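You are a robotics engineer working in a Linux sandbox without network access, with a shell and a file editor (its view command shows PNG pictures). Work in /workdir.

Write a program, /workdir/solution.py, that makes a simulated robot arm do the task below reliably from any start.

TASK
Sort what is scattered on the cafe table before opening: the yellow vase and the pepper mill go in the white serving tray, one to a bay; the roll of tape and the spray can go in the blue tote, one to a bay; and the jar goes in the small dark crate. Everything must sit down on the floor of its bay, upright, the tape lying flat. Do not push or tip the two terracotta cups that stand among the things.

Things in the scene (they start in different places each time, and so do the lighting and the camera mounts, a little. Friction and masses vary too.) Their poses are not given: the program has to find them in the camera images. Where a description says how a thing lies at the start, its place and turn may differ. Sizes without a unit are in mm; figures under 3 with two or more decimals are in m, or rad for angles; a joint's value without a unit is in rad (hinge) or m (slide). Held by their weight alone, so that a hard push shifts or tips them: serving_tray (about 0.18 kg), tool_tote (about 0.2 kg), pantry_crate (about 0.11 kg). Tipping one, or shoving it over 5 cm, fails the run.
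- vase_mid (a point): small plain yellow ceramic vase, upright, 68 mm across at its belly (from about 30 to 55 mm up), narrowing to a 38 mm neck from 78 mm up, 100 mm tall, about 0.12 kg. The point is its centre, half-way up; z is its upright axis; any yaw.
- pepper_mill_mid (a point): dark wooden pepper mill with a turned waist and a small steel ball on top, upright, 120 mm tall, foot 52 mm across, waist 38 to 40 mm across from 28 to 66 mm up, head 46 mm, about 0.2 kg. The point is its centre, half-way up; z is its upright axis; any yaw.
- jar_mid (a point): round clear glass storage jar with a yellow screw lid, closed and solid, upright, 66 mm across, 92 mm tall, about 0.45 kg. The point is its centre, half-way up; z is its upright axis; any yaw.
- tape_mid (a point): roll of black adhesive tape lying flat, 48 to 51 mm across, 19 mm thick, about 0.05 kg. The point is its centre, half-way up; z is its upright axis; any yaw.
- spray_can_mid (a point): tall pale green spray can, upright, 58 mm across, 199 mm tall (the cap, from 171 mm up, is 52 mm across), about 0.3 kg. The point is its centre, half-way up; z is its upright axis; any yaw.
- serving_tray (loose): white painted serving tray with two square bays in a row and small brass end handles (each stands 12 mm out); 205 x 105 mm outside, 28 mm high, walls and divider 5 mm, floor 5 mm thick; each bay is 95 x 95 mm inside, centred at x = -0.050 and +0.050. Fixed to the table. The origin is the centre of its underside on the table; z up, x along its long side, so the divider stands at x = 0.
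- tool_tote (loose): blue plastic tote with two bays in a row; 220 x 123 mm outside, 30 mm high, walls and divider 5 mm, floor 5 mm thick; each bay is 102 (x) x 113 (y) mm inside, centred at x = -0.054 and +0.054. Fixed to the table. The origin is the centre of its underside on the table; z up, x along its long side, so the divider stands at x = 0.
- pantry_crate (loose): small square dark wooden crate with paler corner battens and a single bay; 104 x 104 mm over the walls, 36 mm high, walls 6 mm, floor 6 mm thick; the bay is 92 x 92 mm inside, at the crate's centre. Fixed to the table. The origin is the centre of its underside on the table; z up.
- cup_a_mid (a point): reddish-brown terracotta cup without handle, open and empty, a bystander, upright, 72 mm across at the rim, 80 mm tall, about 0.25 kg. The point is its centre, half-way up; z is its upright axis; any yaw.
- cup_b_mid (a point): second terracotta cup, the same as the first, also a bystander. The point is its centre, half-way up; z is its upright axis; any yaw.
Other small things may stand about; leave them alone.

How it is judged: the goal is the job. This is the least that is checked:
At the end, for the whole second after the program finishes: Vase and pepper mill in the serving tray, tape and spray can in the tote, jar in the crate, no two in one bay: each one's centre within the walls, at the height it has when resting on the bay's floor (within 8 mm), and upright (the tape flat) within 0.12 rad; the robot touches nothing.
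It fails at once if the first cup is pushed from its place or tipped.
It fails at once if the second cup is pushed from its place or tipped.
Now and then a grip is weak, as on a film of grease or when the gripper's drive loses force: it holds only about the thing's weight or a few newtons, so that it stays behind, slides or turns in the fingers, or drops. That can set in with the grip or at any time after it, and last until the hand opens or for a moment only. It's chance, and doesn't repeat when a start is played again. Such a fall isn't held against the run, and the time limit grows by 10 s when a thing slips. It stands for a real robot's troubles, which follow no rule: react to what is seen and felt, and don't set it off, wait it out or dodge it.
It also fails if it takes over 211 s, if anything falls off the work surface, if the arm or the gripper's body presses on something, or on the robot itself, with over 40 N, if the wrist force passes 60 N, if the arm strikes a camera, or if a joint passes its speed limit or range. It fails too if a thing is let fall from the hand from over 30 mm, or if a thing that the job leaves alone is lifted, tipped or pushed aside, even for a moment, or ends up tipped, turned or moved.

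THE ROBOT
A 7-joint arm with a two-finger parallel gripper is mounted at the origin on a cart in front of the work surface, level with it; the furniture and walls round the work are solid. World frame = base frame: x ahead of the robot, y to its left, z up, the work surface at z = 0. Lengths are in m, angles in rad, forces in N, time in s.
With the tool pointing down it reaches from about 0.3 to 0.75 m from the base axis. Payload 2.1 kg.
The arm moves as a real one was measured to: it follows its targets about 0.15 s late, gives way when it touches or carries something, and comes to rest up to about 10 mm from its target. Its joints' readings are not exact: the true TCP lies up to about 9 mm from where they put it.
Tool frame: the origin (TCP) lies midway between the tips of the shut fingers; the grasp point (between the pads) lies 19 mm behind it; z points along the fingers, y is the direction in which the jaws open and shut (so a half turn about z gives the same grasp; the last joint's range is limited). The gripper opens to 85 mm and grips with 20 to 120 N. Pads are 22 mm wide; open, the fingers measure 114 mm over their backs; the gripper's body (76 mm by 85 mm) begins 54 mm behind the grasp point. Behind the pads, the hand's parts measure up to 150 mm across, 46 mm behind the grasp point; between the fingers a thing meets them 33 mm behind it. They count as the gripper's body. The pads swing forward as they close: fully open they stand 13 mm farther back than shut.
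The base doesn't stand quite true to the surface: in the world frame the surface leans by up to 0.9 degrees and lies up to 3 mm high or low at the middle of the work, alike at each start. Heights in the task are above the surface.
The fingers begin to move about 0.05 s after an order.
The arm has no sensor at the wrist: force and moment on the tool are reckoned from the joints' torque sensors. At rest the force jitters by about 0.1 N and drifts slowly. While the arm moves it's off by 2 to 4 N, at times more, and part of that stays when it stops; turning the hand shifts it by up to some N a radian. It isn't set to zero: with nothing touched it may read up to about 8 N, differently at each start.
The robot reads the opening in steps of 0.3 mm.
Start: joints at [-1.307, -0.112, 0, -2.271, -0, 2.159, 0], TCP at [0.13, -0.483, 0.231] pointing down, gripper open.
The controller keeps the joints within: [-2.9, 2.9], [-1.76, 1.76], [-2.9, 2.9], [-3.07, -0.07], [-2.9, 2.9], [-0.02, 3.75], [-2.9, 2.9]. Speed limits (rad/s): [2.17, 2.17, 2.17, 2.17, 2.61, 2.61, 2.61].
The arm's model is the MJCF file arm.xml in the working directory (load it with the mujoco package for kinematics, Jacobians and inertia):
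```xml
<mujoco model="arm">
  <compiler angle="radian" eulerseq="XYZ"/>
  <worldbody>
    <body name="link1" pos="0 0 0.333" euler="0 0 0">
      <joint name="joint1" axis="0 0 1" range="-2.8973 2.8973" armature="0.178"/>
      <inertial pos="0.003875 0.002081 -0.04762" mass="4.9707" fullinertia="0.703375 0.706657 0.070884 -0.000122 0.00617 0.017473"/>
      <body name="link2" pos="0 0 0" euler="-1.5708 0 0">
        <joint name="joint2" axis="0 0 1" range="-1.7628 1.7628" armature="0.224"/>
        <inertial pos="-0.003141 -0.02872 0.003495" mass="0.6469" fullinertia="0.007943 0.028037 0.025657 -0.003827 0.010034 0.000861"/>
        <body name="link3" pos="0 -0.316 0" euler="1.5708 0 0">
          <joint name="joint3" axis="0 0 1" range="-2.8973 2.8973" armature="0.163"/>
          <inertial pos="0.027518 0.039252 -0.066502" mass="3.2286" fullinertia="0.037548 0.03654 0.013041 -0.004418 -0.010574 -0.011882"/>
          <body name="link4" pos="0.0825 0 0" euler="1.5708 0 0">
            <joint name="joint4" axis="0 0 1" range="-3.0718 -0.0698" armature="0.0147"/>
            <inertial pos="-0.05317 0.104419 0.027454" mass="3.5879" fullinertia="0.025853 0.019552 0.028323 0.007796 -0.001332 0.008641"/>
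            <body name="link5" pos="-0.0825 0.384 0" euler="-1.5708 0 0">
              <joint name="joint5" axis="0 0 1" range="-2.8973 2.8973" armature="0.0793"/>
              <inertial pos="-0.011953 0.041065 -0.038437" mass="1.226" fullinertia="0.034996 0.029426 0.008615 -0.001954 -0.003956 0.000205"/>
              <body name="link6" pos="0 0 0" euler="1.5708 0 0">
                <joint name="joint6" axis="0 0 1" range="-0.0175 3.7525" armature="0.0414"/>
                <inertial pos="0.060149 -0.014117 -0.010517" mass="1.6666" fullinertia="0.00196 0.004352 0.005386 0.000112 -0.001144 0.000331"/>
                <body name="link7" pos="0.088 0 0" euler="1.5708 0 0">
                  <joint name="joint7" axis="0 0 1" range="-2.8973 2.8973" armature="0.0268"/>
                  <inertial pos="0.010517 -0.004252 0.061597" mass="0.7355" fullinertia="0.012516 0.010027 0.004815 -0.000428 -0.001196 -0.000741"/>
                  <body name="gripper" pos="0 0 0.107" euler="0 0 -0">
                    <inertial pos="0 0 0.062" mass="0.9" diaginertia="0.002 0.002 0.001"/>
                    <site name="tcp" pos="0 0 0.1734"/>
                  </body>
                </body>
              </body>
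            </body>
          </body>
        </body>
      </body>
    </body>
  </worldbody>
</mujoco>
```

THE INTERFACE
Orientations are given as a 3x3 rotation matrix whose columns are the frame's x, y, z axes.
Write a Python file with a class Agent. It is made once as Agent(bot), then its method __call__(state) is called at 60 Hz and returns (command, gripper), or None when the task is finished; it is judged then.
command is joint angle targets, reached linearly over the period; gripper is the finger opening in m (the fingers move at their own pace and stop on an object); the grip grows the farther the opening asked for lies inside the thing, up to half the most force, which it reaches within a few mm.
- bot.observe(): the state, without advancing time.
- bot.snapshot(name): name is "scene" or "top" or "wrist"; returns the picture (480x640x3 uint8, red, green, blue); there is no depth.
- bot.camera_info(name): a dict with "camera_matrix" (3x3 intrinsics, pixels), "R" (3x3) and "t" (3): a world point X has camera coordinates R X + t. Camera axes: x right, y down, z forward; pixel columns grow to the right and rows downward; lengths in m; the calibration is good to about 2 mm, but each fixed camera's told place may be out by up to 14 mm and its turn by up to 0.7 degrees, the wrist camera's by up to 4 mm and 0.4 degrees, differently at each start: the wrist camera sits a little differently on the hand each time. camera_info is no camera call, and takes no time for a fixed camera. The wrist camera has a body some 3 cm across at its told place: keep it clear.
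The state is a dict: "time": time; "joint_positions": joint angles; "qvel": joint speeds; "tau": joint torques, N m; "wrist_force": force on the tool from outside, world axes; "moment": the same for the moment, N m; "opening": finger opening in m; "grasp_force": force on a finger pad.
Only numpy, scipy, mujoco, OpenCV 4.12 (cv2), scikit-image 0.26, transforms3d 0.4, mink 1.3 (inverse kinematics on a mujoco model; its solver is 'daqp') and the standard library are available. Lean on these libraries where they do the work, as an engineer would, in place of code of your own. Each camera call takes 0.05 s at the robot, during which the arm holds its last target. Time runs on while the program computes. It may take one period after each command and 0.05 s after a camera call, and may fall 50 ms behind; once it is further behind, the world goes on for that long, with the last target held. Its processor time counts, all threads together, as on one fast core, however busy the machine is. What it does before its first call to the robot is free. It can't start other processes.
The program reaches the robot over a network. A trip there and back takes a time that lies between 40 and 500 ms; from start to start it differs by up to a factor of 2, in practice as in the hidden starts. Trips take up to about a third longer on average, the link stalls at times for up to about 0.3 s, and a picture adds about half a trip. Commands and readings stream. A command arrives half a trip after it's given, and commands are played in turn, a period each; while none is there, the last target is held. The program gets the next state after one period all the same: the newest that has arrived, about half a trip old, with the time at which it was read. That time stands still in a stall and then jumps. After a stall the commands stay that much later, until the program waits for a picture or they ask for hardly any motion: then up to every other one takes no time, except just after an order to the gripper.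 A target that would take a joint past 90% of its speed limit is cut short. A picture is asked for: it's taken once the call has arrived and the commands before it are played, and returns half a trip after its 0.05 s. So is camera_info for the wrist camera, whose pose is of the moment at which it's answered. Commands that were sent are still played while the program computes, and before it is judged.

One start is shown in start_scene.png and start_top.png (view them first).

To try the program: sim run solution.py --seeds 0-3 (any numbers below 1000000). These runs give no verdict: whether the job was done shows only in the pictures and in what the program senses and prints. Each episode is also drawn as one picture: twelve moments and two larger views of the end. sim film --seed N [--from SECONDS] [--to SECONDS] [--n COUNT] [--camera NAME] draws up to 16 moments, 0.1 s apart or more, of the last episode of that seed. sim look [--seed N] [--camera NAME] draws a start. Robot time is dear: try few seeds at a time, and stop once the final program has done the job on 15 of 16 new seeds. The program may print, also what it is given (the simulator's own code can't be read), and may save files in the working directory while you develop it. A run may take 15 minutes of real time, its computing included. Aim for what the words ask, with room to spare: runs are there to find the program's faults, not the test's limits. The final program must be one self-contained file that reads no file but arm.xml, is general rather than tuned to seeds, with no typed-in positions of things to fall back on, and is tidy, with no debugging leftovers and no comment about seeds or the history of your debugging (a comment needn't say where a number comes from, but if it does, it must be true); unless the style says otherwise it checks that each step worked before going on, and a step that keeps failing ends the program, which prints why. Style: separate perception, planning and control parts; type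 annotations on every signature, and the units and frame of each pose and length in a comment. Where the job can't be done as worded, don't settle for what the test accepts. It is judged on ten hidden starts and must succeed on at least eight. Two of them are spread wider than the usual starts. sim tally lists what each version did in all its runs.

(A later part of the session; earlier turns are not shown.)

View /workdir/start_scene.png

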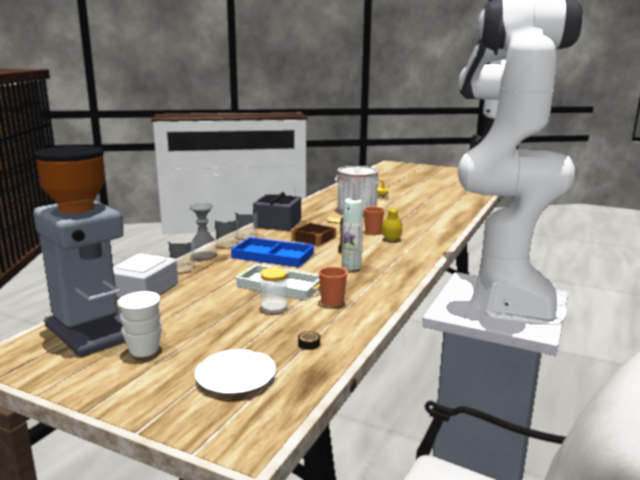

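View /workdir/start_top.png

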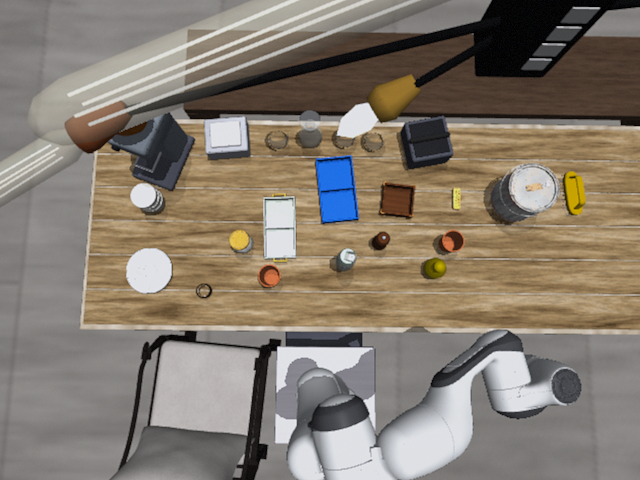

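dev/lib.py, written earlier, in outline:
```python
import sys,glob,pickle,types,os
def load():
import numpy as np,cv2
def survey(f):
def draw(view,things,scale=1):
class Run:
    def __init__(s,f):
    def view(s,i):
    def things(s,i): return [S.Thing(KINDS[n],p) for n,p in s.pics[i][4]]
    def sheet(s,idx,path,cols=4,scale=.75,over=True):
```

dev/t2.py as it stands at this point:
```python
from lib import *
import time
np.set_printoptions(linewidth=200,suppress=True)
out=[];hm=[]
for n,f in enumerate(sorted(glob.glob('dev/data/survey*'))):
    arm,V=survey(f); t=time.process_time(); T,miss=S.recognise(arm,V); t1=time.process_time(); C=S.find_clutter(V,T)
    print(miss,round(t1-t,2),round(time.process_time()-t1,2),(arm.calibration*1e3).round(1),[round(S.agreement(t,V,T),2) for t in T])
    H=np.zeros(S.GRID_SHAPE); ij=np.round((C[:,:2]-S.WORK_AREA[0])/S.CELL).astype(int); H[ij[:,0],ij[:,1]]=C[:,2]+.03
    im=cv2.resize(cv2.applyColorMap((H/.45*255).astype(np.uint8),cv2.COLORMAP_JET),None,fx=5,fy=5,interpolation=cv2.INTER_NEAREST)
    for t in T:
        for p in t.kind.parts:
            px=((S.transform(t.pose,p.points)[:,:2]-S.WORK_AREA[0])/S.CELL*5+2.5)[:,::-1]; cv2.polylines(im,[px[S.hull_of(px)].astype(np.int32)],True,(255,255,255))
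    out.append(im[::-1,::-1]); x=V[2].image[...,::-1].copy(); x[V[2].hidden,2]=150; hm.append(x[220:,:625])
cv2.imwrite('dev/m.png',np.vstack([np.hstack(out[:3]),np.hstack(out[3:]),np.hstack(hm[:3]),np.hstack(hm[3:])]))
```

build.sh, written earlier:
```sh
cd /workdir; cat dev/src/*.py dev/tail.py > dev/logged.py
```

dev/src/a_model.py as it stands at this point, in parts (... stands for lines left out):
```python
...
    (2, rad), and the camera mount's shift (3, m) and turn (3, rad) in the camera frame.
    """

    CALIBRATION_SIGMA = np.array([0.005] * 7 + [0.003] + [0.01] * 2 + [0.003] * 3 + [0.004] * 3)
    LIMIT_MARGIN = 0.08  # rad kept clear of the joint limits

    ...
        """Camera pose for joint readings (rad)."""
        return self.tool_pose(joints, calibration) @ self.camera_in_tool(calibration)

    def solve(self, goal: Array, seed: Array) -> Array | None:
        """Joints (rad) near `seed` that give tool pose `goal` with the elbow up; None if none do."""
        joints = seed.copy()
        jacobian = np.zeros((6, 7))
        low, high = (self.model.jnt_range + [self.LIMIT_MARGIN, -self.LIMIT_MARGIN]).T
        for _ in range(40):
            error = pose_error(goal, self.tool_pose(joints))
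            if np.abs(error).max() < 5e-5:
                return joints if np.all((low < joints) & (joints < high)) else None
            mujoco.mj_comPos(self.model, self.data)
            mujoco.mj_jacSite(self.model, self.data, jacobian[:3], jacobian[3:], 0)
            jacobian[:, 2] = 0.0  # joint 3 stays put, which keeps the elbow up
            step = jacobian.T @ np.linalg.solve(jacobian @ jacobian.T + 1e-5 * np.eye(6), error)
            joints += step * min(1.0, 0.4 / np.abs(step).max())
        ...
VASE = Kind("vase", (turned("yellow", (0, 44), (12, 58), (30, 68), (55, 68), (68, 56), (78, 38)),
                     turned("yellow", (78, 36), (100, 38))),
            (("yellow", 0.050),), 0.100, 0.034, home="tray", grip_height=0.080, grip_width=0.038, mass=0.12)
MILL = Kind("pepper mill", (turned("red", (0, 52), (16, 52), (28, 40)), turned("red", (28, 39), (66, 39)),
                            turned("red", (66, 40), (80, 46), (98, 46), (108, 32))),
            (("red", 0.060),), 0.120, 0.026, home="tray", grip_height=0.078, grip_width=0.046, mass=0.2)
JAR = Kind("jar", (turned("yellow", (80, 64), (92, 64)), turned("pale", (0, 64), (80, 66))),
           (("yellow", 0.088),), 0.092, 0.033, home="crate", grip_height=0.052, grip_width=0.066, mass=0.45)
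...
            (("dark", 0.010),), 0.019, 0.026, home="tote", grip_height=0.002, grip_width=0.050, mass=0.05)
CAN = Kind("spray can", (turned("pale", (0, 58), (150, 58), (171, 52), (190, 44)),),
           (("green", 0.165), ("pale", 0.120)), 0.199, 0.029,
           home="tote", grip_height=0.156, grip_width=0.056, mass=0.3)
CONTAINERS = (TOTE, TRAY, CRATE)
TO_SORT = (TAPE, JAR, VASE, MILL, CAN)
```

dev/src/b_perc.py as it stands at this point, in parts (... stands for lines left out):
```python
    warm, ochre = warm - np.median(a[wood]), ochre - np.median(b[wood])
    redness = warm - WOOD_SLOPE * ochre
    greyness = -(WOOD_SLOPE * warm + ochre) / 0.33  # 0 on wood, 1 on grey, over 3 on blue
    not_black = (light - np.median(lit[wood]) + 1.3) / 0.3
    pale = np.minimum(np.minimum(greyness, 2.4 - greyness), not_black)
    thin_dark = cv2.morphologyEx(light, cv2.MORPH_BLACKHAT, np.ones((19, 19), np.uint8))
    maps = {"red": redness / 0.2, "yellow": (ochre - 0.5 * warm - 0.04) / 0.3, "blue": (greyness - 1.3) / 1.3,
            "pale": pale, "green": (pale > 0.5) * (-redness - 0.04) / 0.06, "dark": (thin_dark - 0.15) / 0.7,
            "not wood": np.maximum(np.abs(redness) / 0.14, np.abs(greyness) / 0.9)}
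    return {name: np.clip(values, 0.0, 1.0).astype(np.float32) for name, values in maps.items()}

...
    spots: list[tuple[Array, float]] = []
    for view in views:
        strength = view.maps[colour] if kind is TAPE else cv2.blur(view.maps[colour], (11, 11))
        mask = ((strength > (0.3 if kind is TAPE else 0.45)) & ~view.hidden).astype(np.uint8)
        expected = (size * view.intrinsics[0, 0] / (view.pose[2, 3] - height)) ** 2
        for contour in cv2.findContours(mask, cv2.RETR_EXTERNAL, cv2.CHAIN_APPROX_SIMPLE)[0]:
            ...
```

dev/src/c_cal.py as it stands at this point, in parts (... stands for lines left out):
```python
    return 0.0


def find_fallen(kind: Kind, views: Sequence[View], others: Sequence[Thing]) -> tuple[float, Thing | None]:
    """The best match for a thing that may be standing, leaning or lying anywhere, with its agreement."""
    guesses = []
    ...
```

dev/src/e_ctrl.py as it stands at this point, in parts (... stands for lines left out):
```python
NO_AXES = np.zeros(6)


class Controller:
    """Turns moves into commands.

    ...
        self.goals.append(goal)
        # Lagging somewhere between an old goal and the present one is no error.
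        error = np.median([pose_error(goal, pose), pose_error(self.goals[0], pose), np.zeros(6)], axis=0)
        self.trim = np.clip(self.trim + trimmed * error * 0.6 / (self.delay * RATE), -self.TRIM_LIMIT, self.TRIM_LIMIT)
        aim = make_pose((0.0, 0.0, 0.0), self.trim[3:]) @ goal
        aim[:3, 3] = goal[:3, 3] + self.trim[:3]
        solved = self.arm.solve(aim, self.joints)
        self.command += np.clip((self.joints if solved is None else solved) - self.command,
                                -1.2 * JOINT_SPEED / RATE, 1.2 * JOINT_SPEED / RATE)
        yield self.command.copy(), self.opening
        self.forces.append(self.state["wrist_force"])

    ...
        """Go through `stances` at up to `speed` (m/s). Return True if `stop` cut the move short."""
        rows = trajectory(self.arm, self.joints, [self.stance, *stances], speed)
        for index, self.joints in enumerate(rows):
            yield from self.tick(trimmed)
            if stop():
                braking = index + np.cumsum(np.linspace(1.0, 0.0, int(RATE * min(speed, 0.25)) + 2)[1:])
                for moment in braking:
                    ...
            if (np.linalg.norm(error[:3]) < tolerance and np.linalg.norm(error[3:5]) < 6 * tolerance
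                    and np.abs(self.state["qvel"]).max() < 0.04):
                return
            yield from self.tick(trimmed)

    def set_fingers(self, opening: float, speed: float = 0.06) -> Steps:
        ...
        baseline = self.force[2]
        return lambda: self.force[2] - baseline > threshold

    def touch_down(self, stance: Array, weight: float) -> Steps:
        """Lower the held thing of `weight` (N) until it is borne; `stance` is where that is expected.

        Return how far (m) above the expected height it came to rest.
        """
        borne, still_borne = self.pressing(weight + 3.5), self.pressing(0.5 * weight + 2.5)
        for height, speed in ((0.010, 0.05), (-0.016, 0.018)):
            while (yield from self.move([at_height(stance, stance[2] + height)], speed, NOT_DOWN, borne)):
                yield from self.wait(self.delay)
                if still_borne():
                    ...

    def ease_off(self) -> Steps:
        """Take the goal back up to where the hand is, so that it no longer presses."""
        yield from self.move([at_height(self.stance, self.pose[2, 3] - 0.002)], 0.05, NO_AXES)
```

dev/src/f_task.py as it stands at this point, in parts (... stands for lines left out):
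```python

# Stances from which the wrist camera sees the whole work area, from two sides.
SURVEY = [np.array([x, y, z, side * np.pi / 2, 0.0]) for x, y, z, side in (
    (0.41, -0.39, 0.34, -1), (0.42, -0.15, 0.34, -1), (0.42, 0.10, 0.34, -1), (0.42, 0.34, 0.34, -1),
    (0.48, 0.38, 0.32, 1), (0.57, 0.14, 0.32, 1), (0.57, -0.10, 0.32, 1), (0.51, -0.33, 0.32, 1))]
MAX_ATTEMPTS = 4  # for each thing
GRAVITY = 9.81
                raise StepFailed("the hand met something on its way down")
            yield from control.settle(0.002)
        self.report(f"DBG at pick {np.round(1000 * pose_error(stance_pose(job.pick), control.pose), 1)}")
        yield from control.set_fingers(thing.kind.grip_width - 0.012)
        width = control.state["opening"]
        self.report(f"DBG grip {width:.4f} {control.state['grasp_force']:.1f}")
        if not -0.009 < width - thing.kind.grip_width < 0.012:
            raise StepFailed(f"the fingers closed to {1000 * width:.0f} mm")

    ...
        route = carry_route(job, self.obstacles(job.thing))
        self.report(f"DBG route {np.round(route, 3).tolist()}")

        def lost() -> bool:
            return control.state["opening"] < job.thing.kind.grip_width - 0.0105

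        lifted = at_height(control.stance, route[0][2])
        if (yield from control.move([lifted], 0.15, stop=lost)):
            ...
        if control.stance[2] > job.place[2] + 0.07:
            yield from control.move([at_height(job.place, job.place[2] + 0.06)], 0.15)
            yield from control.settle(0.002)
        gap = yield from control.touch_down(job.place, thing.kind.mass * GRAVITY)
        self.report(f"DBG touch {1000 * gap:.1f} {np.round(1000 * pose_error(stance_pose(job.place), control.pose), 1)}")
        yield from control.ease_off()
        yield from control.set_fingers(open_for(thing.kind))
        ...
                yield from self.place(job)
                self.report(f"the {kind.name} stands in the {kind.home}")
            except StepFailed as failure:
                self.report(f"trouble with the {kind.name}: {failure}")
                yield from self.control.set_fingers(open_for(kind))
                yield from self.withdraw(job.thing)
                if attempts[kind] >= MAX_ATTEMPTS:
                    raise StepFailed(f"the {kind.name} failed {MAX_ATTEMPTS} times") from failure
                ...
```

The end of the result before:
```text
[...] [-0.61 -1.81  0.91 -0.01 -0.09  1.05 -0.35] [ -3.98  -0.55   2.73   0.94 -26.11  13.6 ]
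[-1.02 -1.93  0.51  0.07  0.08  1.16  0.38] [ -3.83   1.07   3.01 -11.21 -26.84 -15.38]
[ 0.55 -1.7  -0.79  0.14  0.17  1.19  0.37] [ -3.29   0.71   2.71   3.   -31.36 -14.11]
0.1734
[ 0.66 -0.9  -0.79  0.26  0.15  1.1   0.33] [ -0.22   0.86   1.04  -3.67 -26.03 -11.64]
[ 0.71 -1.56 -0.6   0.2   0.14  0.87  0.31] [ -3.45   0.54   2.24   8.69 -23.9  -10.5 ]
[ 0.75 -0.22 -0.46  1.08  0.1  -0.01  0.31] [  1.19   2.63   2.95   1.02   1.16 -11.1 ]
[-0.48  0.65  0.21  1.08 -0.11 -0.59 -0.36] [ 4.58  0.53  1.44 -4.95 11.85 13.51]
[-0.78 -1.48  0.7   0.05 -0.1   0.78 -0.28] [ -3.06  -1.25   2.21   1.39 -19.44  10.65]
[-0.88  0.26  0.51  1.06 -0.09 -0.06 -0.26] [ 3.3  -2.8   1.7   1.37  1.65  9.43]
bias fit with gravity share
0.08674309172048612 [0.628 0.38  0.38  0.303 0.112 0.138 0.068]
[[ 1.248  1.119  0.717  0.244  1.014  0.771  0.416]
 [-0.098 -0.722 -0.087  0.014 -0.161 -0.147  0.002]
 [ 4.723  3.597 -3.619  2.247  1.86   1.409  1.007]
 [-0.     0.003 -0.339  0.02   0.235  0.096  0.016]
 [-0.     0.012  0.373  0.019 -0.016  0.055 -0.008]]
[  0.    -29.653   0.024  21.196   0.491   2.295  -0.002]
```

```bash
cd /workdir; cat > dev/t9.py <<'EOF'
from lib import *
r=Run('3163591'); r2=Run('3145526'); rows=[]
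for R,i in ((r,20),(r,23),(r,25),(r,5),(r2,23),(r2,11)):
    v=R.view(i); l=cv2.GaussianBlur(np.log(v.image.astype(np.float32)+3),(0,0),.8).mean(2); L=l-np.median(l[:300]); g=lambda x:cv2.cvtColor((np.clip(x,0,1)*255).astype(np.uint8),8)
    bh=cv2.morphologyEx(l,cv2.MORPH_BLACKHAT,np.ones((75,75),np.uint8))
    rows.append(np.hstack([x[80:380,130:510] for x in (v.image[...,::-1],g(v.maps['red']),g(-L/1.5),g(v.maps['red']*.7+np.clip(-L-.45,0,1)),g(v.maps['dark']))]))
cv2.imwrite('dev/m.png',np.vstack(rows))
EOF
python dev/t9.py
```

View /workdir/dev/m.png

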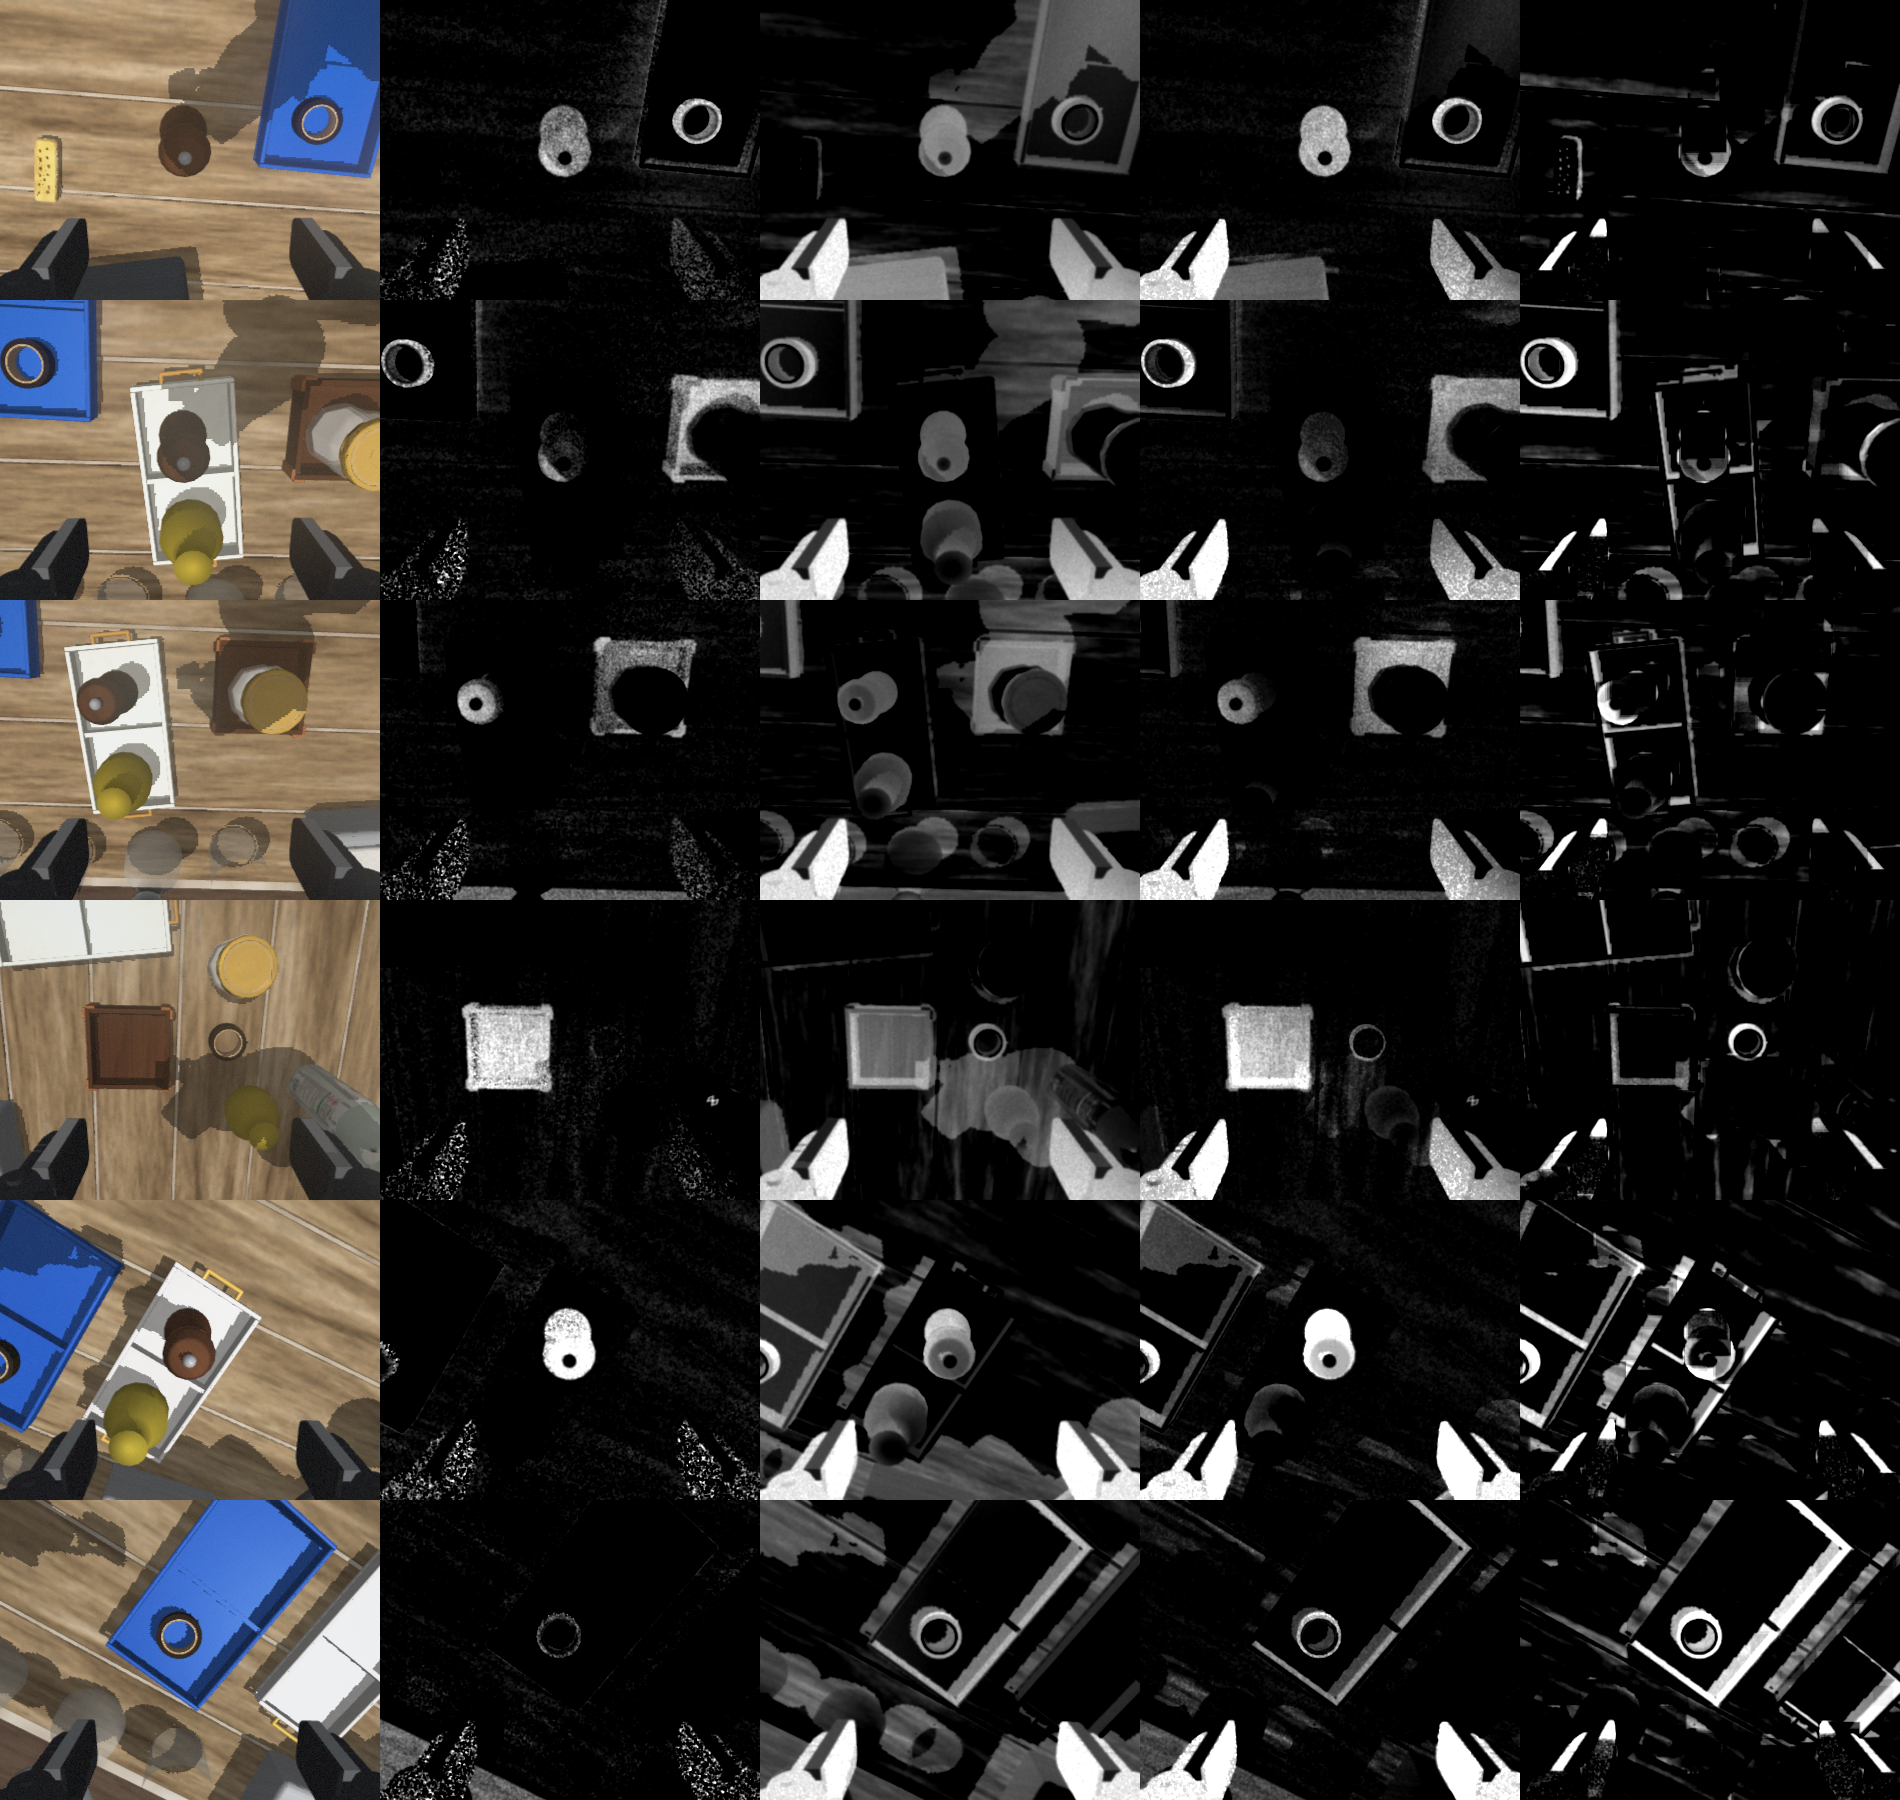

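```bash
cd /workdir; python - <<'EOF'
def sub(p,*pairs):
    s=open(p).read()
    for a,b in pairs:
        assert a in s,(p,a); s=s.replace(a,b)
    open(p,'w').write(s)
sub('dev/src/a_model.py',
("[0.005] * 7 + [0.003] + [0.01] * 2 + [0.003] * 3 + [0.004] * 3)","[0.002, 0.01, 0.01, 0.01, 0.03, 0.02, 0.04, 0.003, 0.015, 0.015]\n                                 + [0.003] * 3 + [0.004] * 3)"),
('''(turned("red", (0, 52), (16, 52), (28, 40)), turned("red", (28, 39), (66, 39)),
                            turned("red", (66, 40)''','''(turned("brown", (0, 52), (16, 52), (28, 40)), turned("brown", (28, 39), (66, 39)),
                            turned("brown", (66, 40)'''),
('(("red", 0.060),), 0.120, 0.026, home','(("red", 0.060), ("brown", 0.060)), 0.120, 0.026,\n            home'),
("grip_width=0.056","grip_width=0.053"),
('''    def solve(self''','''    def jacobian(self, behind: float = 0.0) -> Array:
        """Jacobian (6x7) of the point `behind` the TCP (m) at the joints last given to `tool_pose`."""
        mujoco.mj_comPos(self.model, self.data)
        point = self.data.site_xpos[0] - behind * self.data.site_xmat[0].reshape(3, 3)[:, 2]
        jacobian = np.zeros((6, 7))
        mujoco.mj_jac(self.model, self.data, jacobian[:3], jacobian[3:], point, self.model.site_bodyid[0])
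        return jacobian

    def inertia_torque(self, joints: Array, acceleration: Array) -> Array:
        """Torques (N m) that give the joints (rad) an acceleration (rad/s^2)."""
        self.data.qpos[:] = joints
        mujoco.mj_fwdPosition(self.model, self.data)
        torque = np.zeros(7)
        mujoco.mj_mulM(self.model, self.data, torque, acceleration)
        return torque

    def solve(self'''),
('''        joints = seed.copy()
        jacobian = np.zeros((6, 7))
''','''        joints = seed.copy()
'''),
('''            mujoco.mj_comPos(self.model, self.data)
            mujoco.mj_jacSite(self.model, self.data, jacobian[:3], jacobian[3:], 0)
''','''            jacobian = self.jacobian()
'''))
sub('dev/src/b_perc.py',
('''    not_black = (light - np.median(lit[wood]) + 1.3) / 0.3
    pale = np.minimum(np.minimum(greyness, 2.4 - greyness), not_black)
''','''    light = light - np.median(lit[wood])
    pale = np.minimum(np.minimum(greyness, 2.4 - greyness), (light + 1.3) / 0.3)
    brown = np.maximum(redness / 0.25, 0.0) + np.clip(-0.7 * light, 0.0, 0.4)  # glare leaves it dark but hardly red
'''),
('"dark": (thin_dark - 0.15) / 0.7,\n            ','"dark": (thin_dark - 0.15) / 1.0,\n            "brown": brown, '),
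("(0.3 if kind is TAPE else 0.45)","(0.25 if kind is TAPE else 0.47)"))
s=open('dev/src/c_cal.py').read()
s=s[:s.index("def find_fallen")]+'''def plausible(thing: Thing, others: Sequence[Thing]) -> bool:
    """Whether a thing rests on the table or a container and keeps out of the other round things."""
    lowest = min(transform(thing.pose, part.points)[:, 2].min() for part in thing.kind.parts)
    spine = transform(thing.pose, np.outer(np.linspace(0.15, 0.85, 5), (0.0, 0.0, thing.kind.height)))
    on_walls = any(rest_height(point, others) > 0.0 for point in spine)
    return -0.008 < lowest < (0.042 if on_walls else 0.008) and all(
        np.linalg.norm((spine - other.centre)[:, :2], axis=1).min() > 0.7 * (thing.kind.radius + other.kind.radius)
        for other in others if not other.kind.bays)


def find_fallen(kind: Kind, views: Sequence[View], others: Sequence[Thing]) -> tuple[float, Thing | None]:
    """The best match for a thing that may be standing, leaning or lying anywhere, with its agreement."""
    guesses = []
    for colour, height in kind.cues:
        for place, _ in spot(kind, views, colour, height):
            guesses.append(Thing(kind, make_pose((*place, rest_height(place, others)))))
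        for place, angle in spot(kind, views, colour, kind.radius + 0.005):
            turns = np.arange(8) * np.pi / 4 if kind in (JAR, TAPE) else (0.0, np.pi)
            for turn, tilt in itertools.product(turns, (np.pi / 2, np.pi / 3)):
                pose = make_pose((0.0, 0.0, 0.0), (0.0, 0.0, angle + turn)) @ make_pose((0.0, 0.0, 0.0), (0.0, tilt, 0.0))
                pose[:2, 3] = place - height * pose[:2, 2]
                pose[2, 3] = kind.radius * np.sin(tilt) + rest_height(place, others)
                guesses.append(Thing(kind, pose))
    guesses = [guess for guess in guesses if plausible(guess, others)]
    for guess in guesses:
        fit(guess, views, (16, 9), others)
    scored = []
    for guess in sorted(guesses, key=lambda guess: -agreement(guess, views, others, 4))[:8]:
        if guess.upright:
            guess.pose[2, 3] = rest_height(guess.centre, others)
            fit(guess, views, (5, 3), others)
            scored.append((agreement(guess, views, others) + 0.05, Thing(kind, guess.pose)))
        fit(guess, views, (12, 8, 5, 4, 3), others, range(6))
        if not guess.upright:
            scored.append((agreement(guess, views, others), guess))
    return max(((score, thing) for score, thing in scored
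                if plausible(thing, others) and sum(view.shows(view.project(thing.centre[None]))[0] for view in views) > 1),
               key=lambda pair: pair[0], default=(0.0, None))

'''
open('dev/src/c_cal.py','w').write(s)
s=open('dev/src/e_ctrl.py').read()
i=s.index("class Controller:"); j=s.index("    @property\n    def pose")
s=s[:i]+'''class Feedforward:
    """The lead (rad) that a joint target needs for the compliant arm to overcome friction and load.

    The arm is modelled as springs at the joints and the flange; the friction was fitted to logged moves.
    """

    JOINT_STIFFNESS = np.diag([40.0, 30.0, 50.0, 25.0, 35.0, 25.0, 10.0])  # N m/rad
    FLANGE_STIFFNESS = np.diag([400.0] * 3 + [15.0] * 3)  # N/m and N m/rad
    FLANGE = 0.1734  # m behind the TCP
    DRY_FRICTION = np.array([0.8, 1.1, 0.7, 0.5, 0.6, 0.8, 0.33])  # N m
    VISCOUS_FRICTION = np.array([4.0, 3.3, 3.0, 2.4, 2.0, 1.4, 1.0])  # N m s/rad
    SAG = np.array([0.0, -0.72, 0.0, 0.5, 0.0, 0.1, 0.0])  # N m

    def __init__(self, arm: Arm, joints: Array) -> None:
        self.arm = arm
        self.joints = joints
        self.velocity = np.zeros(7)  # rad/s, smoothed
        self.direction = np.zeros(7)  # -1 to 1: the way each joint last went

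    def lead(self, joints: Array, load: float) -> Array:
        """The lead for this period's goal `joints` (rad) with `load` (N) hanging from the hand."""
        step, self.joints = joints - self.joints, joints
        change = 0.4 * (step * RATE - self.velocity)
        self.velocity += change
        self.direction = np.clip(self.direction + step / 0.002, -1.0, 1.0)
        torque = (self.DRY_FRICTION * self.direction + self.VISCOUS_FRICTION * self.velocity + self.SAG
                  + self.arm.inertia_torque(joints, change * RATE) + load * self.arm.jacobian()[2])
        flange = self.arm.jacobian(self.FLANGE)
        return np.linalg.solve(self.JOINT_STIFFNESS + flange.T @ self.FLANGE_STIFFNESS @ flange, torque)


class Controller:
    """Turns moves into commands.

    What error the feedforward leaves is taken out in slow moves by an integrator, the trim.
    """

    TRIM_LIMIT = np.array([0.012] * 3 + [0.04] * 3)  # m and rad, table axes
    SLOW = 0.1  # m/s up to which moves are trimmed

    def __init__(self, arm: Arm, state: State, trip: float) -> None:
        """`trip` is the network's round trip (s)."""
        self.arm = arm
        self.state = state
        self.delay = trip + 0.2  # s from a command to the reading of its effect
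        self.joints = np.array(state["joint_positions"])  # rad, the goal without trim or lead
        self.command = self.joints.copy()
        self.feedforward = Feedforward(arm, self.joints)
        self.opening = FULL_OPENING
        self.load = 0.0  # N, weight of the thing in the hand
        self.trim = np.zeros(6)
        self.goals: deque[Array] = deque(maxlen=int(RATE * (self.delay + 0.35)))
        self.forces: deque[Array] = deque([state["wrist_force"]], maxlen=6)

'''+s[j:]
open('dev/src/e_ctrl.py','w').write(s)
sub('dev/src/e_ctrl.py',
('''        self.command += np.clip((self.joints if solved is None else solved) - self.command,
                                -1.2 * JOINT_SPEED / RATE, 1.2 * JOINT_SPEED / RATE)
''','''        joints = self.joints if solved is None else solved
        target = joints + self.feedforward.lead(joints, self.load)
        self.command += np.clip(target - self.command, -1.2 * JOINT_SPEED / RATE, 1.2 * JOINT_SPEED / RATE)
'''),
("error * 0.6 /","error * 0.4 /"),
('''            yield from self.tick(trimmed)
            if stop():''','''            if speed > self.SLOW:
                self.trim *= 0.97
            yield from self.tick(NO_AXES if speed > self.SLOW else trimmed)
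            if stop():'''),
('''    def touch_down(self, stance: Array, weight: float) -> Steps:
        """Lower the held thing of `weight` (N) until it is borne; `stance` is where that is expected.
''','''    def touch_down(self, stance: Array) -> Steps:
        """Lower the held thing until it is borne; `stance` is where that is expected.
'''),
('''        borne, still_borne = self.pressing(weight + 3.5), self.pressing(0.5 * weight + 2.5)
        for height, speed in ((0.010, 0.05), (-0.016, 0.018)):
''','''        stages = [(height, speed, self.pressing(force), self.pressing(0.7 * force))
                  for height, speed, force in ((0.010, 0.06, 6.0), (-0.016, 0.02, 3.5))]
        for height, speed, borne, still_borne in stages:
'''),
('''        yield from self.move([at_height(self.stance, self.pose[2, 3] - 0.002)], 0.05, NO_AXES)''',
'''        self.load = 0.0
        yield from self.move([at_height(self.stance, self.pose[2, 3] - 0.003)], 0.05, NO_AXES)'''))
sub('dev/src/f_task.py',
("job.place, thing.kind.mass * GRAVITY)","job.place)"),
('''    (0.41, -0.39, 0.34, -1), (0.42, -0.15, 0.34, -1), (0.42, 0.10, 0.34, -1), (0.42, 0.34, 0.34, -1),
    (0.48, 0.38, 0.32, 1), (0.57, 0.14, 0.32, 1), (0.57, -0.10, 0.32, 1), (0.51, -0.33, 0.32, 1))]''',
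'''    (0.41, -0.39, 0.35, -1), (0.42, -0.15, 0.36, -1), (0.42, 0.10, 0.36, -1), (0.42, 0.34, 0.35, -1),
    (0.48, 0.38, 0.32, 1), (0.58, 0.17, 0.25, 1), (0.58, -0.06, 0.25, 1), (0.52, -0.31, 0.30, 1))]'''),
("grip_width - 0.012)","grip_width - 0.02)"),
('''        def lost() -> bool:
            return control.state["opening"] < job.thing.kind.grip_width - 0.0105
''','''        gripped = control.state["opening"]
        control.load = job.thing.kind.mass * GRAVITY

        def lost() -> bool:
            return control.state["opening"] < gripped - 0.008
'''),
('''                self.report(f"trouble with the {kind.name}: {failure}")
''','''                self.report(f"trouble with the {kind.name}: {failure}")
                self.control.load = 0.0
'''),
("-0.009 < width","-0.012 < width"))
EOF
python dev/t2.py; sh dev/build.sh; time sim run dev/logged.py --seeds 3-6 | grep -v "DBG route"
```

```text
[] 1.29 0.05 [  0.    5.9  -3.4  -2.6  16.7 -10.4 -25.7  -0.   -6.5  -1.    2.7  -2.1  -0.8   1.1   1.1  -0.3] [0.96, 0.95, 0.81, 0.94, 0.93, 0.94, 0.87, 0.85, 0.72, 0.91]
[] 1.04 0.06 [ -0.    1.3  -2.6  -3.4  19.7 -12.5 -33.2  -0.  -11.8   3.5  -0.2  -0.5   0.2   0.9   2.1   0.3] [0.96, 0.89, 0.93, 0.94, 0.9, 0.92, 0.9, 0.82, 0.79, 0.87]
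[] 1.16 0.06 [  0.    5.8  -1.2   0.   18.2 -13.2 -26.8   0.8  -7.6  -2.9  -0.1  -0.1  -0.9   1.1   1.1   0. ] [0.97, 0.94, 0.9, 0.95, 0.92, 0.86, 0.88, 0.94, 0.78, 0.86]
[] 1.14 0.05 [ -0.    3.5  -0.7  -2.7  19.3 -11.5 -34.8   0.2 -10.9  -0.5  -0.4  -3.1  -1.2   0.9  -2.6  -1.1] [0.97, 0.95, 0.88, 0.91, 0.91, 0.94, 0.88, 0.93, 0.77, 0.83]
[] 0.94 0.05 [ -0.    4.1  -4.5  -1.8  15.  -12.9 -28.9   0.3  -7.1  -1.6  -0.8   1.5   0.   -0.7  -0.5  -0.3] [0.97, 0.96, 0.91, 0.94, 0.9, 0.85, 0.92, 0.88, 0.9, 0.91]
[] 1.12 0.06 [ -0.    3.9   5.1  -4.3  19.1 -10.6 -28.1  -0.6 -13.4  -0.3  -1.6  -1.2   0.4   2.6   2.    0.5] [0.96, 0.91, 0.91, 0.95, 0.9, 0.75, 0.92, 0.93, 0.85, 0.94]
seed 3: ran (127.94 s, 2.48 s of it while the program computed)
  peaks (forces smoothed over 0.04 s; joint_speed as a share of its limit): {'wrist_N': 12.17, 'joint_speed': 0.73}
  printed:
    delay 0.35
      16.5 s  DBG job tape [ 0.62   0.354  0.002 -0.78   0.   ] [ 0.632 -0.263  0.007 -0.785  0.   ] 0.012
      21.6 s  DBG confirm tape 0.76 [ 0.1 -1.   0. ]
      25.1 s  DBG at pick [ 0.3  0.1 -1.7  0.2 -0.3 -0. ]
      26.2 s  DBG grip 0.0459 61.5
      35.2 s  DBG touch 1.9 [-0.8 -0.4 -1.9  0.1  0.5 -0.4]
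      38.3 s  DBG confirm tape 0.76 [0.  0.7 0. ]
      38.3 s  the tape stands in the tote
      38.3 s  DBG job jar [ 0.408 -0.217  0.052 -1.139  0.   ] [0.535 0.155 0.058 0.282 0.   ] 0.022
      40.6 s  DBG confirm jar 0.86 [0.5 0.4 0. ]
      44.2 s  DBG at pick [ 0.1  0.4 -1.8 -0.   0.5  3.8]
      45.3 s  DBG grip 0.0633 65.1
      47.2 s  trouble with the jar: it was dropped on the way
      54.3 s  DBG search 0.93 [ 0.407 -0.187  0.046] [0. 0. 1.]
      54.3 s  DBG job jar [ 0.407 -0.187  0.052 -0.951  0.   ] [0.535 0.154 0.058 0.281 0.   ] 0.022
      56.5 s  DBG confirm jar 0.86 [0.1 0.3 0. ]
      60.2 s  DBG at pick [-0.1  0.2 -1.9 -0.4  0.6  0.9]
      61.2 s  DBG grip 0.0646 65.5
      70.3 s  DBG touch 2.8 [-0.9  0.7 -2.8  1.4  2.8 -0.1]
      73.3 s  DBG confirm jar 0.86 [-0.1 -0.7  0. ]
      73.3 s  the jar stands in the crate
      73.3 s  DBG job vase [ 0.395 -0.314  0.08   0.108  0.   ] [ 0.718 -0.002  0.085 -0.003  0.   ] 0.057
      75.8 s  DBG confirm vase 0.82 [-0.5 -0.9  0. ]
      79.0 s  DBG at pick [-0.4 -0.1 -1.9  1.4  0.7  0.4]
      80.1 s  DBG grip 0.0320 56.1
      88.5 s  DBG touch -0.1 [-0.4 -0.2  0.1  0.2  2.   0.1]
      91.4 s  DBG confirm vase 0.82 [0.3 0.3 0. ]
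      91.4 s  the vase stands in the tray
      91.4 s  DBG job pepper mill [ 0.469 -0.464  0.078 -0.     0.   ] [ 0.618 -0.005  0.083 -0.007  0.   ] 0.049
      94.0 s  DBG confirm pepper mill 0.81 [-0.6  2.7  0. ]
      97.5 s  DBG at pick [-0.   0.  -1.8  0.9  0.4  3.4]
      98.5 s  DBG grip 0.0422 60.3
     107.2 s  DBG touch -1.4 [-0.8  1.   1.4  1.9  3.6  0.5]
     110.2 s  DBG confirm pepper mill 0.80 [ 0.5 -1.6  0. ]
     110.2 s  the pepper mill stands in the tray
     110.2 s  DBG job spray can [ 0.417 -0.074  0.156 -0.436  0.   ] [ 0.525 -0.253  0.161 -0.449  0.   ] 0.131
     112.3 s  DBG confirm spray can 0.59 [-0.5 -0.7  0. ]
     115.1 s  DBG at pick [-0.4 -0.6 -1.8  2.1  2.6 -3.3]
     116.2 s  DBG grip 0.0486 62.2
     123.2 s  DBG touch 0.7 [-1.3  0.1 -0.7  3.   3.5 -1.5]
     125.7 s  DBG confirm spray can 0.61 [ 2.5 -0.7  0. ]
     125.7 s  the spray can stands in the tote
     125.7 s  done: all five things stand in their bays
    dev/data/run_1799223674249.pkl [0.0, 1.7, -2.7, -1.3, 19.2, -14.6, -31.5, -0.4, -11.6, 3.6, 0.1, -0.5, 0.3, 1.9, 1.7, 0.1]
seed 4: ran (108.22 s, 1.96 s of it while the program computed)
  peaks (forces smoothed over 0.04 s; joint_speed as a share of its limit): {'wrist_N': 12.2, 'joint_speed': 0.73}
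  printed:
    delay 0.35
      16.1 s  DBG job tape [ 0.328 -0.403  0.002  0.673  0.   ] [ 0.722 -0.015  0.007  0.629  0.   ] 0.012
      19.7 s  DBG confirm tape 0.76 [ 0.3 -0.3  0. ]
      23.3 s  DBG at pick [-0.6  0.4 -1.6  1.   0.6  1.6]
      24.4 s  DBG grip 0.0462 61.3
      33.3 s  DBG touch 4.3 [-0.3  0.6 -4.3  0.2 -0.4  0.8]
      36.6 s  DBG confirm tape 0.76 [-0.6 -0.9  0. ]
      36.6 s  the tape stands in the tote
      36.6 s  DBG job jar [0.432 0.047 0.052 0.108 0.   ] [ 0.695 -0.168  0.058 -0.237  0.   ] 0.022
      39.4 s  DBG confirm jar 0.86 [-0.5 -0.2  0. ]
      43.0 s  DBG at pick [-0.6  0.4 -1.8  2.3  2.5 -1.3]
      44.0 s  DBG grip 0.0662 66.0
      51.5 s  DBG touch 2.2 [-1.1  0.1 -2.2  2.4  3.2 -0.1]
      54.3 s  DBG confirm jar 0.86 [ 1.4 -0.   0. ]
      54.3 s  the jar stands in the crate
      54.3 s  DBG job vase [ 0.468  0.477  0.08  -0.116  0.   ] [0.607 0.246 0.085 0.385 0.   ] 0.057
      57.5 s  DBG confirm vase 0.82 [-0.3  0.8  0. ]
      60.7 s  DBG at pick [ 0.3  0.2 -1.9  0.6 -0.4 -0.3]
      61.8 s  DBG grip 0.0331 55.2
      69.1 s  DBG touch 0.4 [-0.3 -0.6 -0.4  0.1  3.  -1.6]
      72.1 s  DBG confirm vase 0.82 [1.  0.9 0. ]
      72.1 s  the vase stands in the tray
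      72.1 s  DBG job pepper mill [0.507 0.132 0.078 0.384 0.   ] [0.507 0.258 0.083 0.47  0.   ] 0.035
      74.2 s  DBG confirm pepper mill 0.80 [ 0.3 -0.1  0. ]
      78.3 s  DBG at pick [-0.6  0.5 -1.8  1.5  2.2 -1.3]
      79.4 s  DBG grip 0.0425 60.0
      85.7 s  DBG touch 0.7 [-0.8 -0.3 -0.7 -0.8  3.3  0.1]
      88.5 s  DBG confirm pepper mill 0.81 [1.3 0.3 0. ]
      88.5 s  the pepper mill stands in the tray
      88.5 s  DBG job spray can [ 0.533 -0.378  0.156  0.033  0.   ] [ 0.614 -0.005  0.161 -0.008  0.   ] 0.090
      91.5 s  DBG confirm spray can 0.79 [3.6 1.1 0. ]
      94.9 s  DBG at pick [ 0.9  0.3 -1.6 -0.2 -0.6  2. ]
      96.0 s  DBG grip 0.0491 61.5
     103.5 s  DBG touch 0.8 [-1.3  0.7 -0.8  1.9  4.9 -0.7]
     106.1 s  DBG confirm spray can 0.85 [ 1.  -1.8  0. ]
     106.1 s  the spray can stands in the tote
     106.1 s  done: all five things stand in their bays
    dev/data/run_1799223643810.pkl [-0.0, 1.0, -2.1, -1.6, 19.5, -14.4, -28.4, 0.7, -10.2, -0.0, -0.3, 0.1, -0.6, 1.5, 1.8, 0.3]
seed 5: ran (111.91 s, 1.88 s of it while the program computed)
  peaks (forces smoothed over 0.04 s; joint_speed as a share of its limit): {'wrist_N': 14.2, 'joint_speed': 0.73}
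  printed:
    delay 0.35
      17.0 s  DBG job tape [ 0.435 -0.038  0.002 -0.347  0.   ] [0.574 0.175 0.007 0.555 0.   ] 0.013
      21.3 s  DBG confirm tape 0.76 [-0.4  0.4  0. ]
      25.3 s  DBG at pick [-1.3  0.  -1.5 -0.4  1.7 -0.1]
      26.4 s  DBG grip 0.0459 61.1
      33.5 s  DBG touch 1.6 [-1.2 -0.4 -1.6  0.4  3.4 -2. ]
      36.8 s  DBG confirm tape 0.76 [ 0.1 -0.9  0. ]
      36.8 s  the tape stands in the tote
      36.8 s  DBG job jar [ 0.518 -0.076  0.052 -0.016  0.   ] [ 0.685 -0.034  0.058 -0.05   0.   ] 0.022
      39.0 s  DBG confirm jar 0.86 [-0.7  0.3  0. ]
      42.6 s  DBG at pick [ 0.1  0.3 -1.5  0.2  0.4  2.8]
      43.6 s  DBG grip 0.0654 66.3
      50.9 s  DBG touch 1.5 [-1.2  0.5 -1.5  2.5  3.8 -1.2]
      53.7 s  DBG confirm jar 0.86 [ 0.9 -1.2  0. ]
      53.7 s  the jar stands in the crate
      53.7 s  DBG job vase [ 0.381 -0.414  0.08  -0.438  0.   ] [ 0.554 -0.268  0.085 -0.451  0.   ] 0.034
      56.3 s  DBG confirm vase 0.82 [-1.4 -0.2  0. ]
      59.7 s  DBG at pick [-0.6 -0.3 -1.7  1.   0.4 -1.6]
      60.7 s  DBG grip 0.0323 55.8
      68.3 s  DBG touch 0.7 [-0.8  0.3 -0.7  2.9  2.7 -1. ]
      71.3 s  DBG confirm vase 0.82 [ 1.3 -1.   0. ]
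      71.3 s  the vase stands in the tray
      71.3 s  DBG job pepper mill [0.499 0.37  0.078 3.239 0.   ] [ 0.454 -0.261  0.083 -0.523  0.   ] 0.025
      74.5 s  DBG confirm pepper mill 0.80 [0.1 0.2 0. ]
      78.1 s  DBG at pick [ 0.   0.3 -2.   0.5 -0.2  0.1]
      79.2 s  DBG grip 0.0422 60.1
      89.3 s  DBG touch 0.3 [-1.3 -0.3 -0.3  3.5  3.4 -1.1]
      92.4 s  DBG confirm pepper mill 0.81 [0.7 0.4 0. ]
      92.4 s  the pepper mill stands in the tray
      92.4 s  DBG job spray can [ 0.409  0.345  0.156 -0.469  0.   ] [0.467 0.189 0.161 0.384 0.   ] 0.131
      95.5 s  DBG confirm spray can 0.85 [ 3.7 -0.6  0. ]
      98.9 s  DBG at pick [ 1.6 -0.5 -0.6 -0.1  0.3 -3.2]
     100.0 s  DBG grip 0.0489 61.9
     106.8 s  DBG touch 0.2 [-1.2 -1.4 -0.2 -1.8  6.9 -4.3]
     109.6 s  DBG confirm spray can 0.86 [1.2 2.1 0. ]
     109.6 s  the spray can stands in the tote
     109.6 s  done: all five things stand in their bays
    dev/data/run_1799223644347.pkl [-0.0, 3.3, -4.1, -3.3, 17.2, -11.7, -32.0, 0.8, -10.2, 0.1, -0.9, 1.7, -0.2, -0.7, -0.3, -0.3]
seed 6: ran (106.75 s, 2.02 s of it while the program computed)
  peaks (forces smoothed over 0.04 s; joint_speed as a share of its limit): {'wrist_N': 18.36, 'joint_speed': 0.73}
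  printed:
    delay 0.35
      16.3 s  DBG job tape [0.426 0.075 0.002 0.694 0.   ] [0.662 0.179 0.007 0.654 0.   ] 0.012
      20.4 s  DBG confirm tape 0.76 [0.5 0.1 0. ]
      24.2 s  DBG at pick [-1.1 -0.3 -1.6 -0.8  1.5 -0.1]
      25.2 s  DBG grip 0.0459 61.0
      32.2 s  DBG touch 1.2 [-0.5  0.5 -1.2  1.6  0.8  0.7]
      35.4 s  DBG confirm tape 0.76 [-0.6 -1.8  0. ]
      35.4 s  the tape stands in the tote
      35.4 s  DBG job jar [ 0.459 -0.078  0.052  0.093  0.   ] [ 0.636 -0.006  0.058 -0.009  0.   ] 0.022
      37.7 s  DBG confirm jar 0.85 [-0.3  0.1  0. ]
      41.2 s  DBG at pick [-0.5  0.7 -1.7  0.6  1.8  3.7]
      42.3 s  DBG grip 0.0641 65.6
      49.6 s  DBG touch 1.0 [-1.1  0.6 -1.   1.6  4.  -0.1]
      52.6 s  DBG confirm jar 0.86 [ 0.7 -0.7  0. ]
      52.6 s  the jar stands in the crate
      52.6 s  DBG job vase [ 0.42  -0.439  0.08  -0.158  0.   ] [ 0.724 -0.168  0.085 -0.228  0.   ] 0.052
      55.0 s  DBG confirm vase 0.82 [-1.1 -0.2  0. ]
      58.2 s  DBG at pick [-0.4 -0.3 -1.9  0.8  0.8 -0.8]
      59.4 s  DBG grip 0.0315 54.9
      67.5 s  DBG touch -0.5 [-0.3  0.9  0.5  1.8  1.7  0.7]
      70.5 s  DBG confirm vase 0.82 [ 0.6 -1.5  0. ]
      70.5 s  the vase stands in the tray
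      70.5 s  DBG job pepper mill [ 0.491 -0.226  0.078 -0.302  0.   ] [ 0.624 -0.164  0.083 -0.257  0.   ] 0.048
      73.1 s  DBG confirm pepper mill 0.80 [0.  0.5 0. ]
      76.6 s  DBG at pick [ 0.3  0.8 -1.6  2.5 -0.1 -0. ]
      77.7 s  DBG grip 0.0422 60.4
      84.2 s  DBG touch -0.2 [-0.8  0.2  0.2  1.3  3.2  0.2]
      87.0 s  DBG confirm pepper mill 0.81 [ 1.6 -0.8  0. ]
      87.0 s  the pepper mill stands in the tray
      87.0 s  DBG job spray can [ 0.395  0.346  0.156 -0.191  0.   ] [0.554 0.184 0.161 0.321 0.   ] 0.086
      89.6 s  DBG confirm spray can 0.68 [ 1.1 -0.3  0. ]
      92.8 s  DBG at pick [-0.5  1.2 -1.4  0.2  0.5  1.1]
      93.9 s  DBG grip 0.0483 61.5
     101.8 s  DBG touch 0.0 [-1.5 -1.3 -0.  -3.1  7.6 -1.3]
     104.6 s  DBG confirm spray can 0.73 [1.6 2.9 0. ]
     104.6 s  the spray can stands in the tote
     104.6 s  done: all five things stand in their bays
    dev/data/run_1799223637154.pkl [-0.0, 2.9, -3.3, -3.3, 18.1, -11.3, -28.3, -0.7, -12.1, 2.5, -1.5, -1.2, 0.4, 1.6, 2.1, 0.5]
seed 3 drawn, picture: /workdir/pics/film_13_3.png
seed 4 drawn, picture: /workdir/pics/film_13_4.png
seed 5 drawn, picture: /workdir/pics/film_13_5.png
seed 6 drawn, picture: /workdir/pics/film_13_6.png
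4 run

real	2m37.199s
user	0m0.031s
sys	0m0.004s
```

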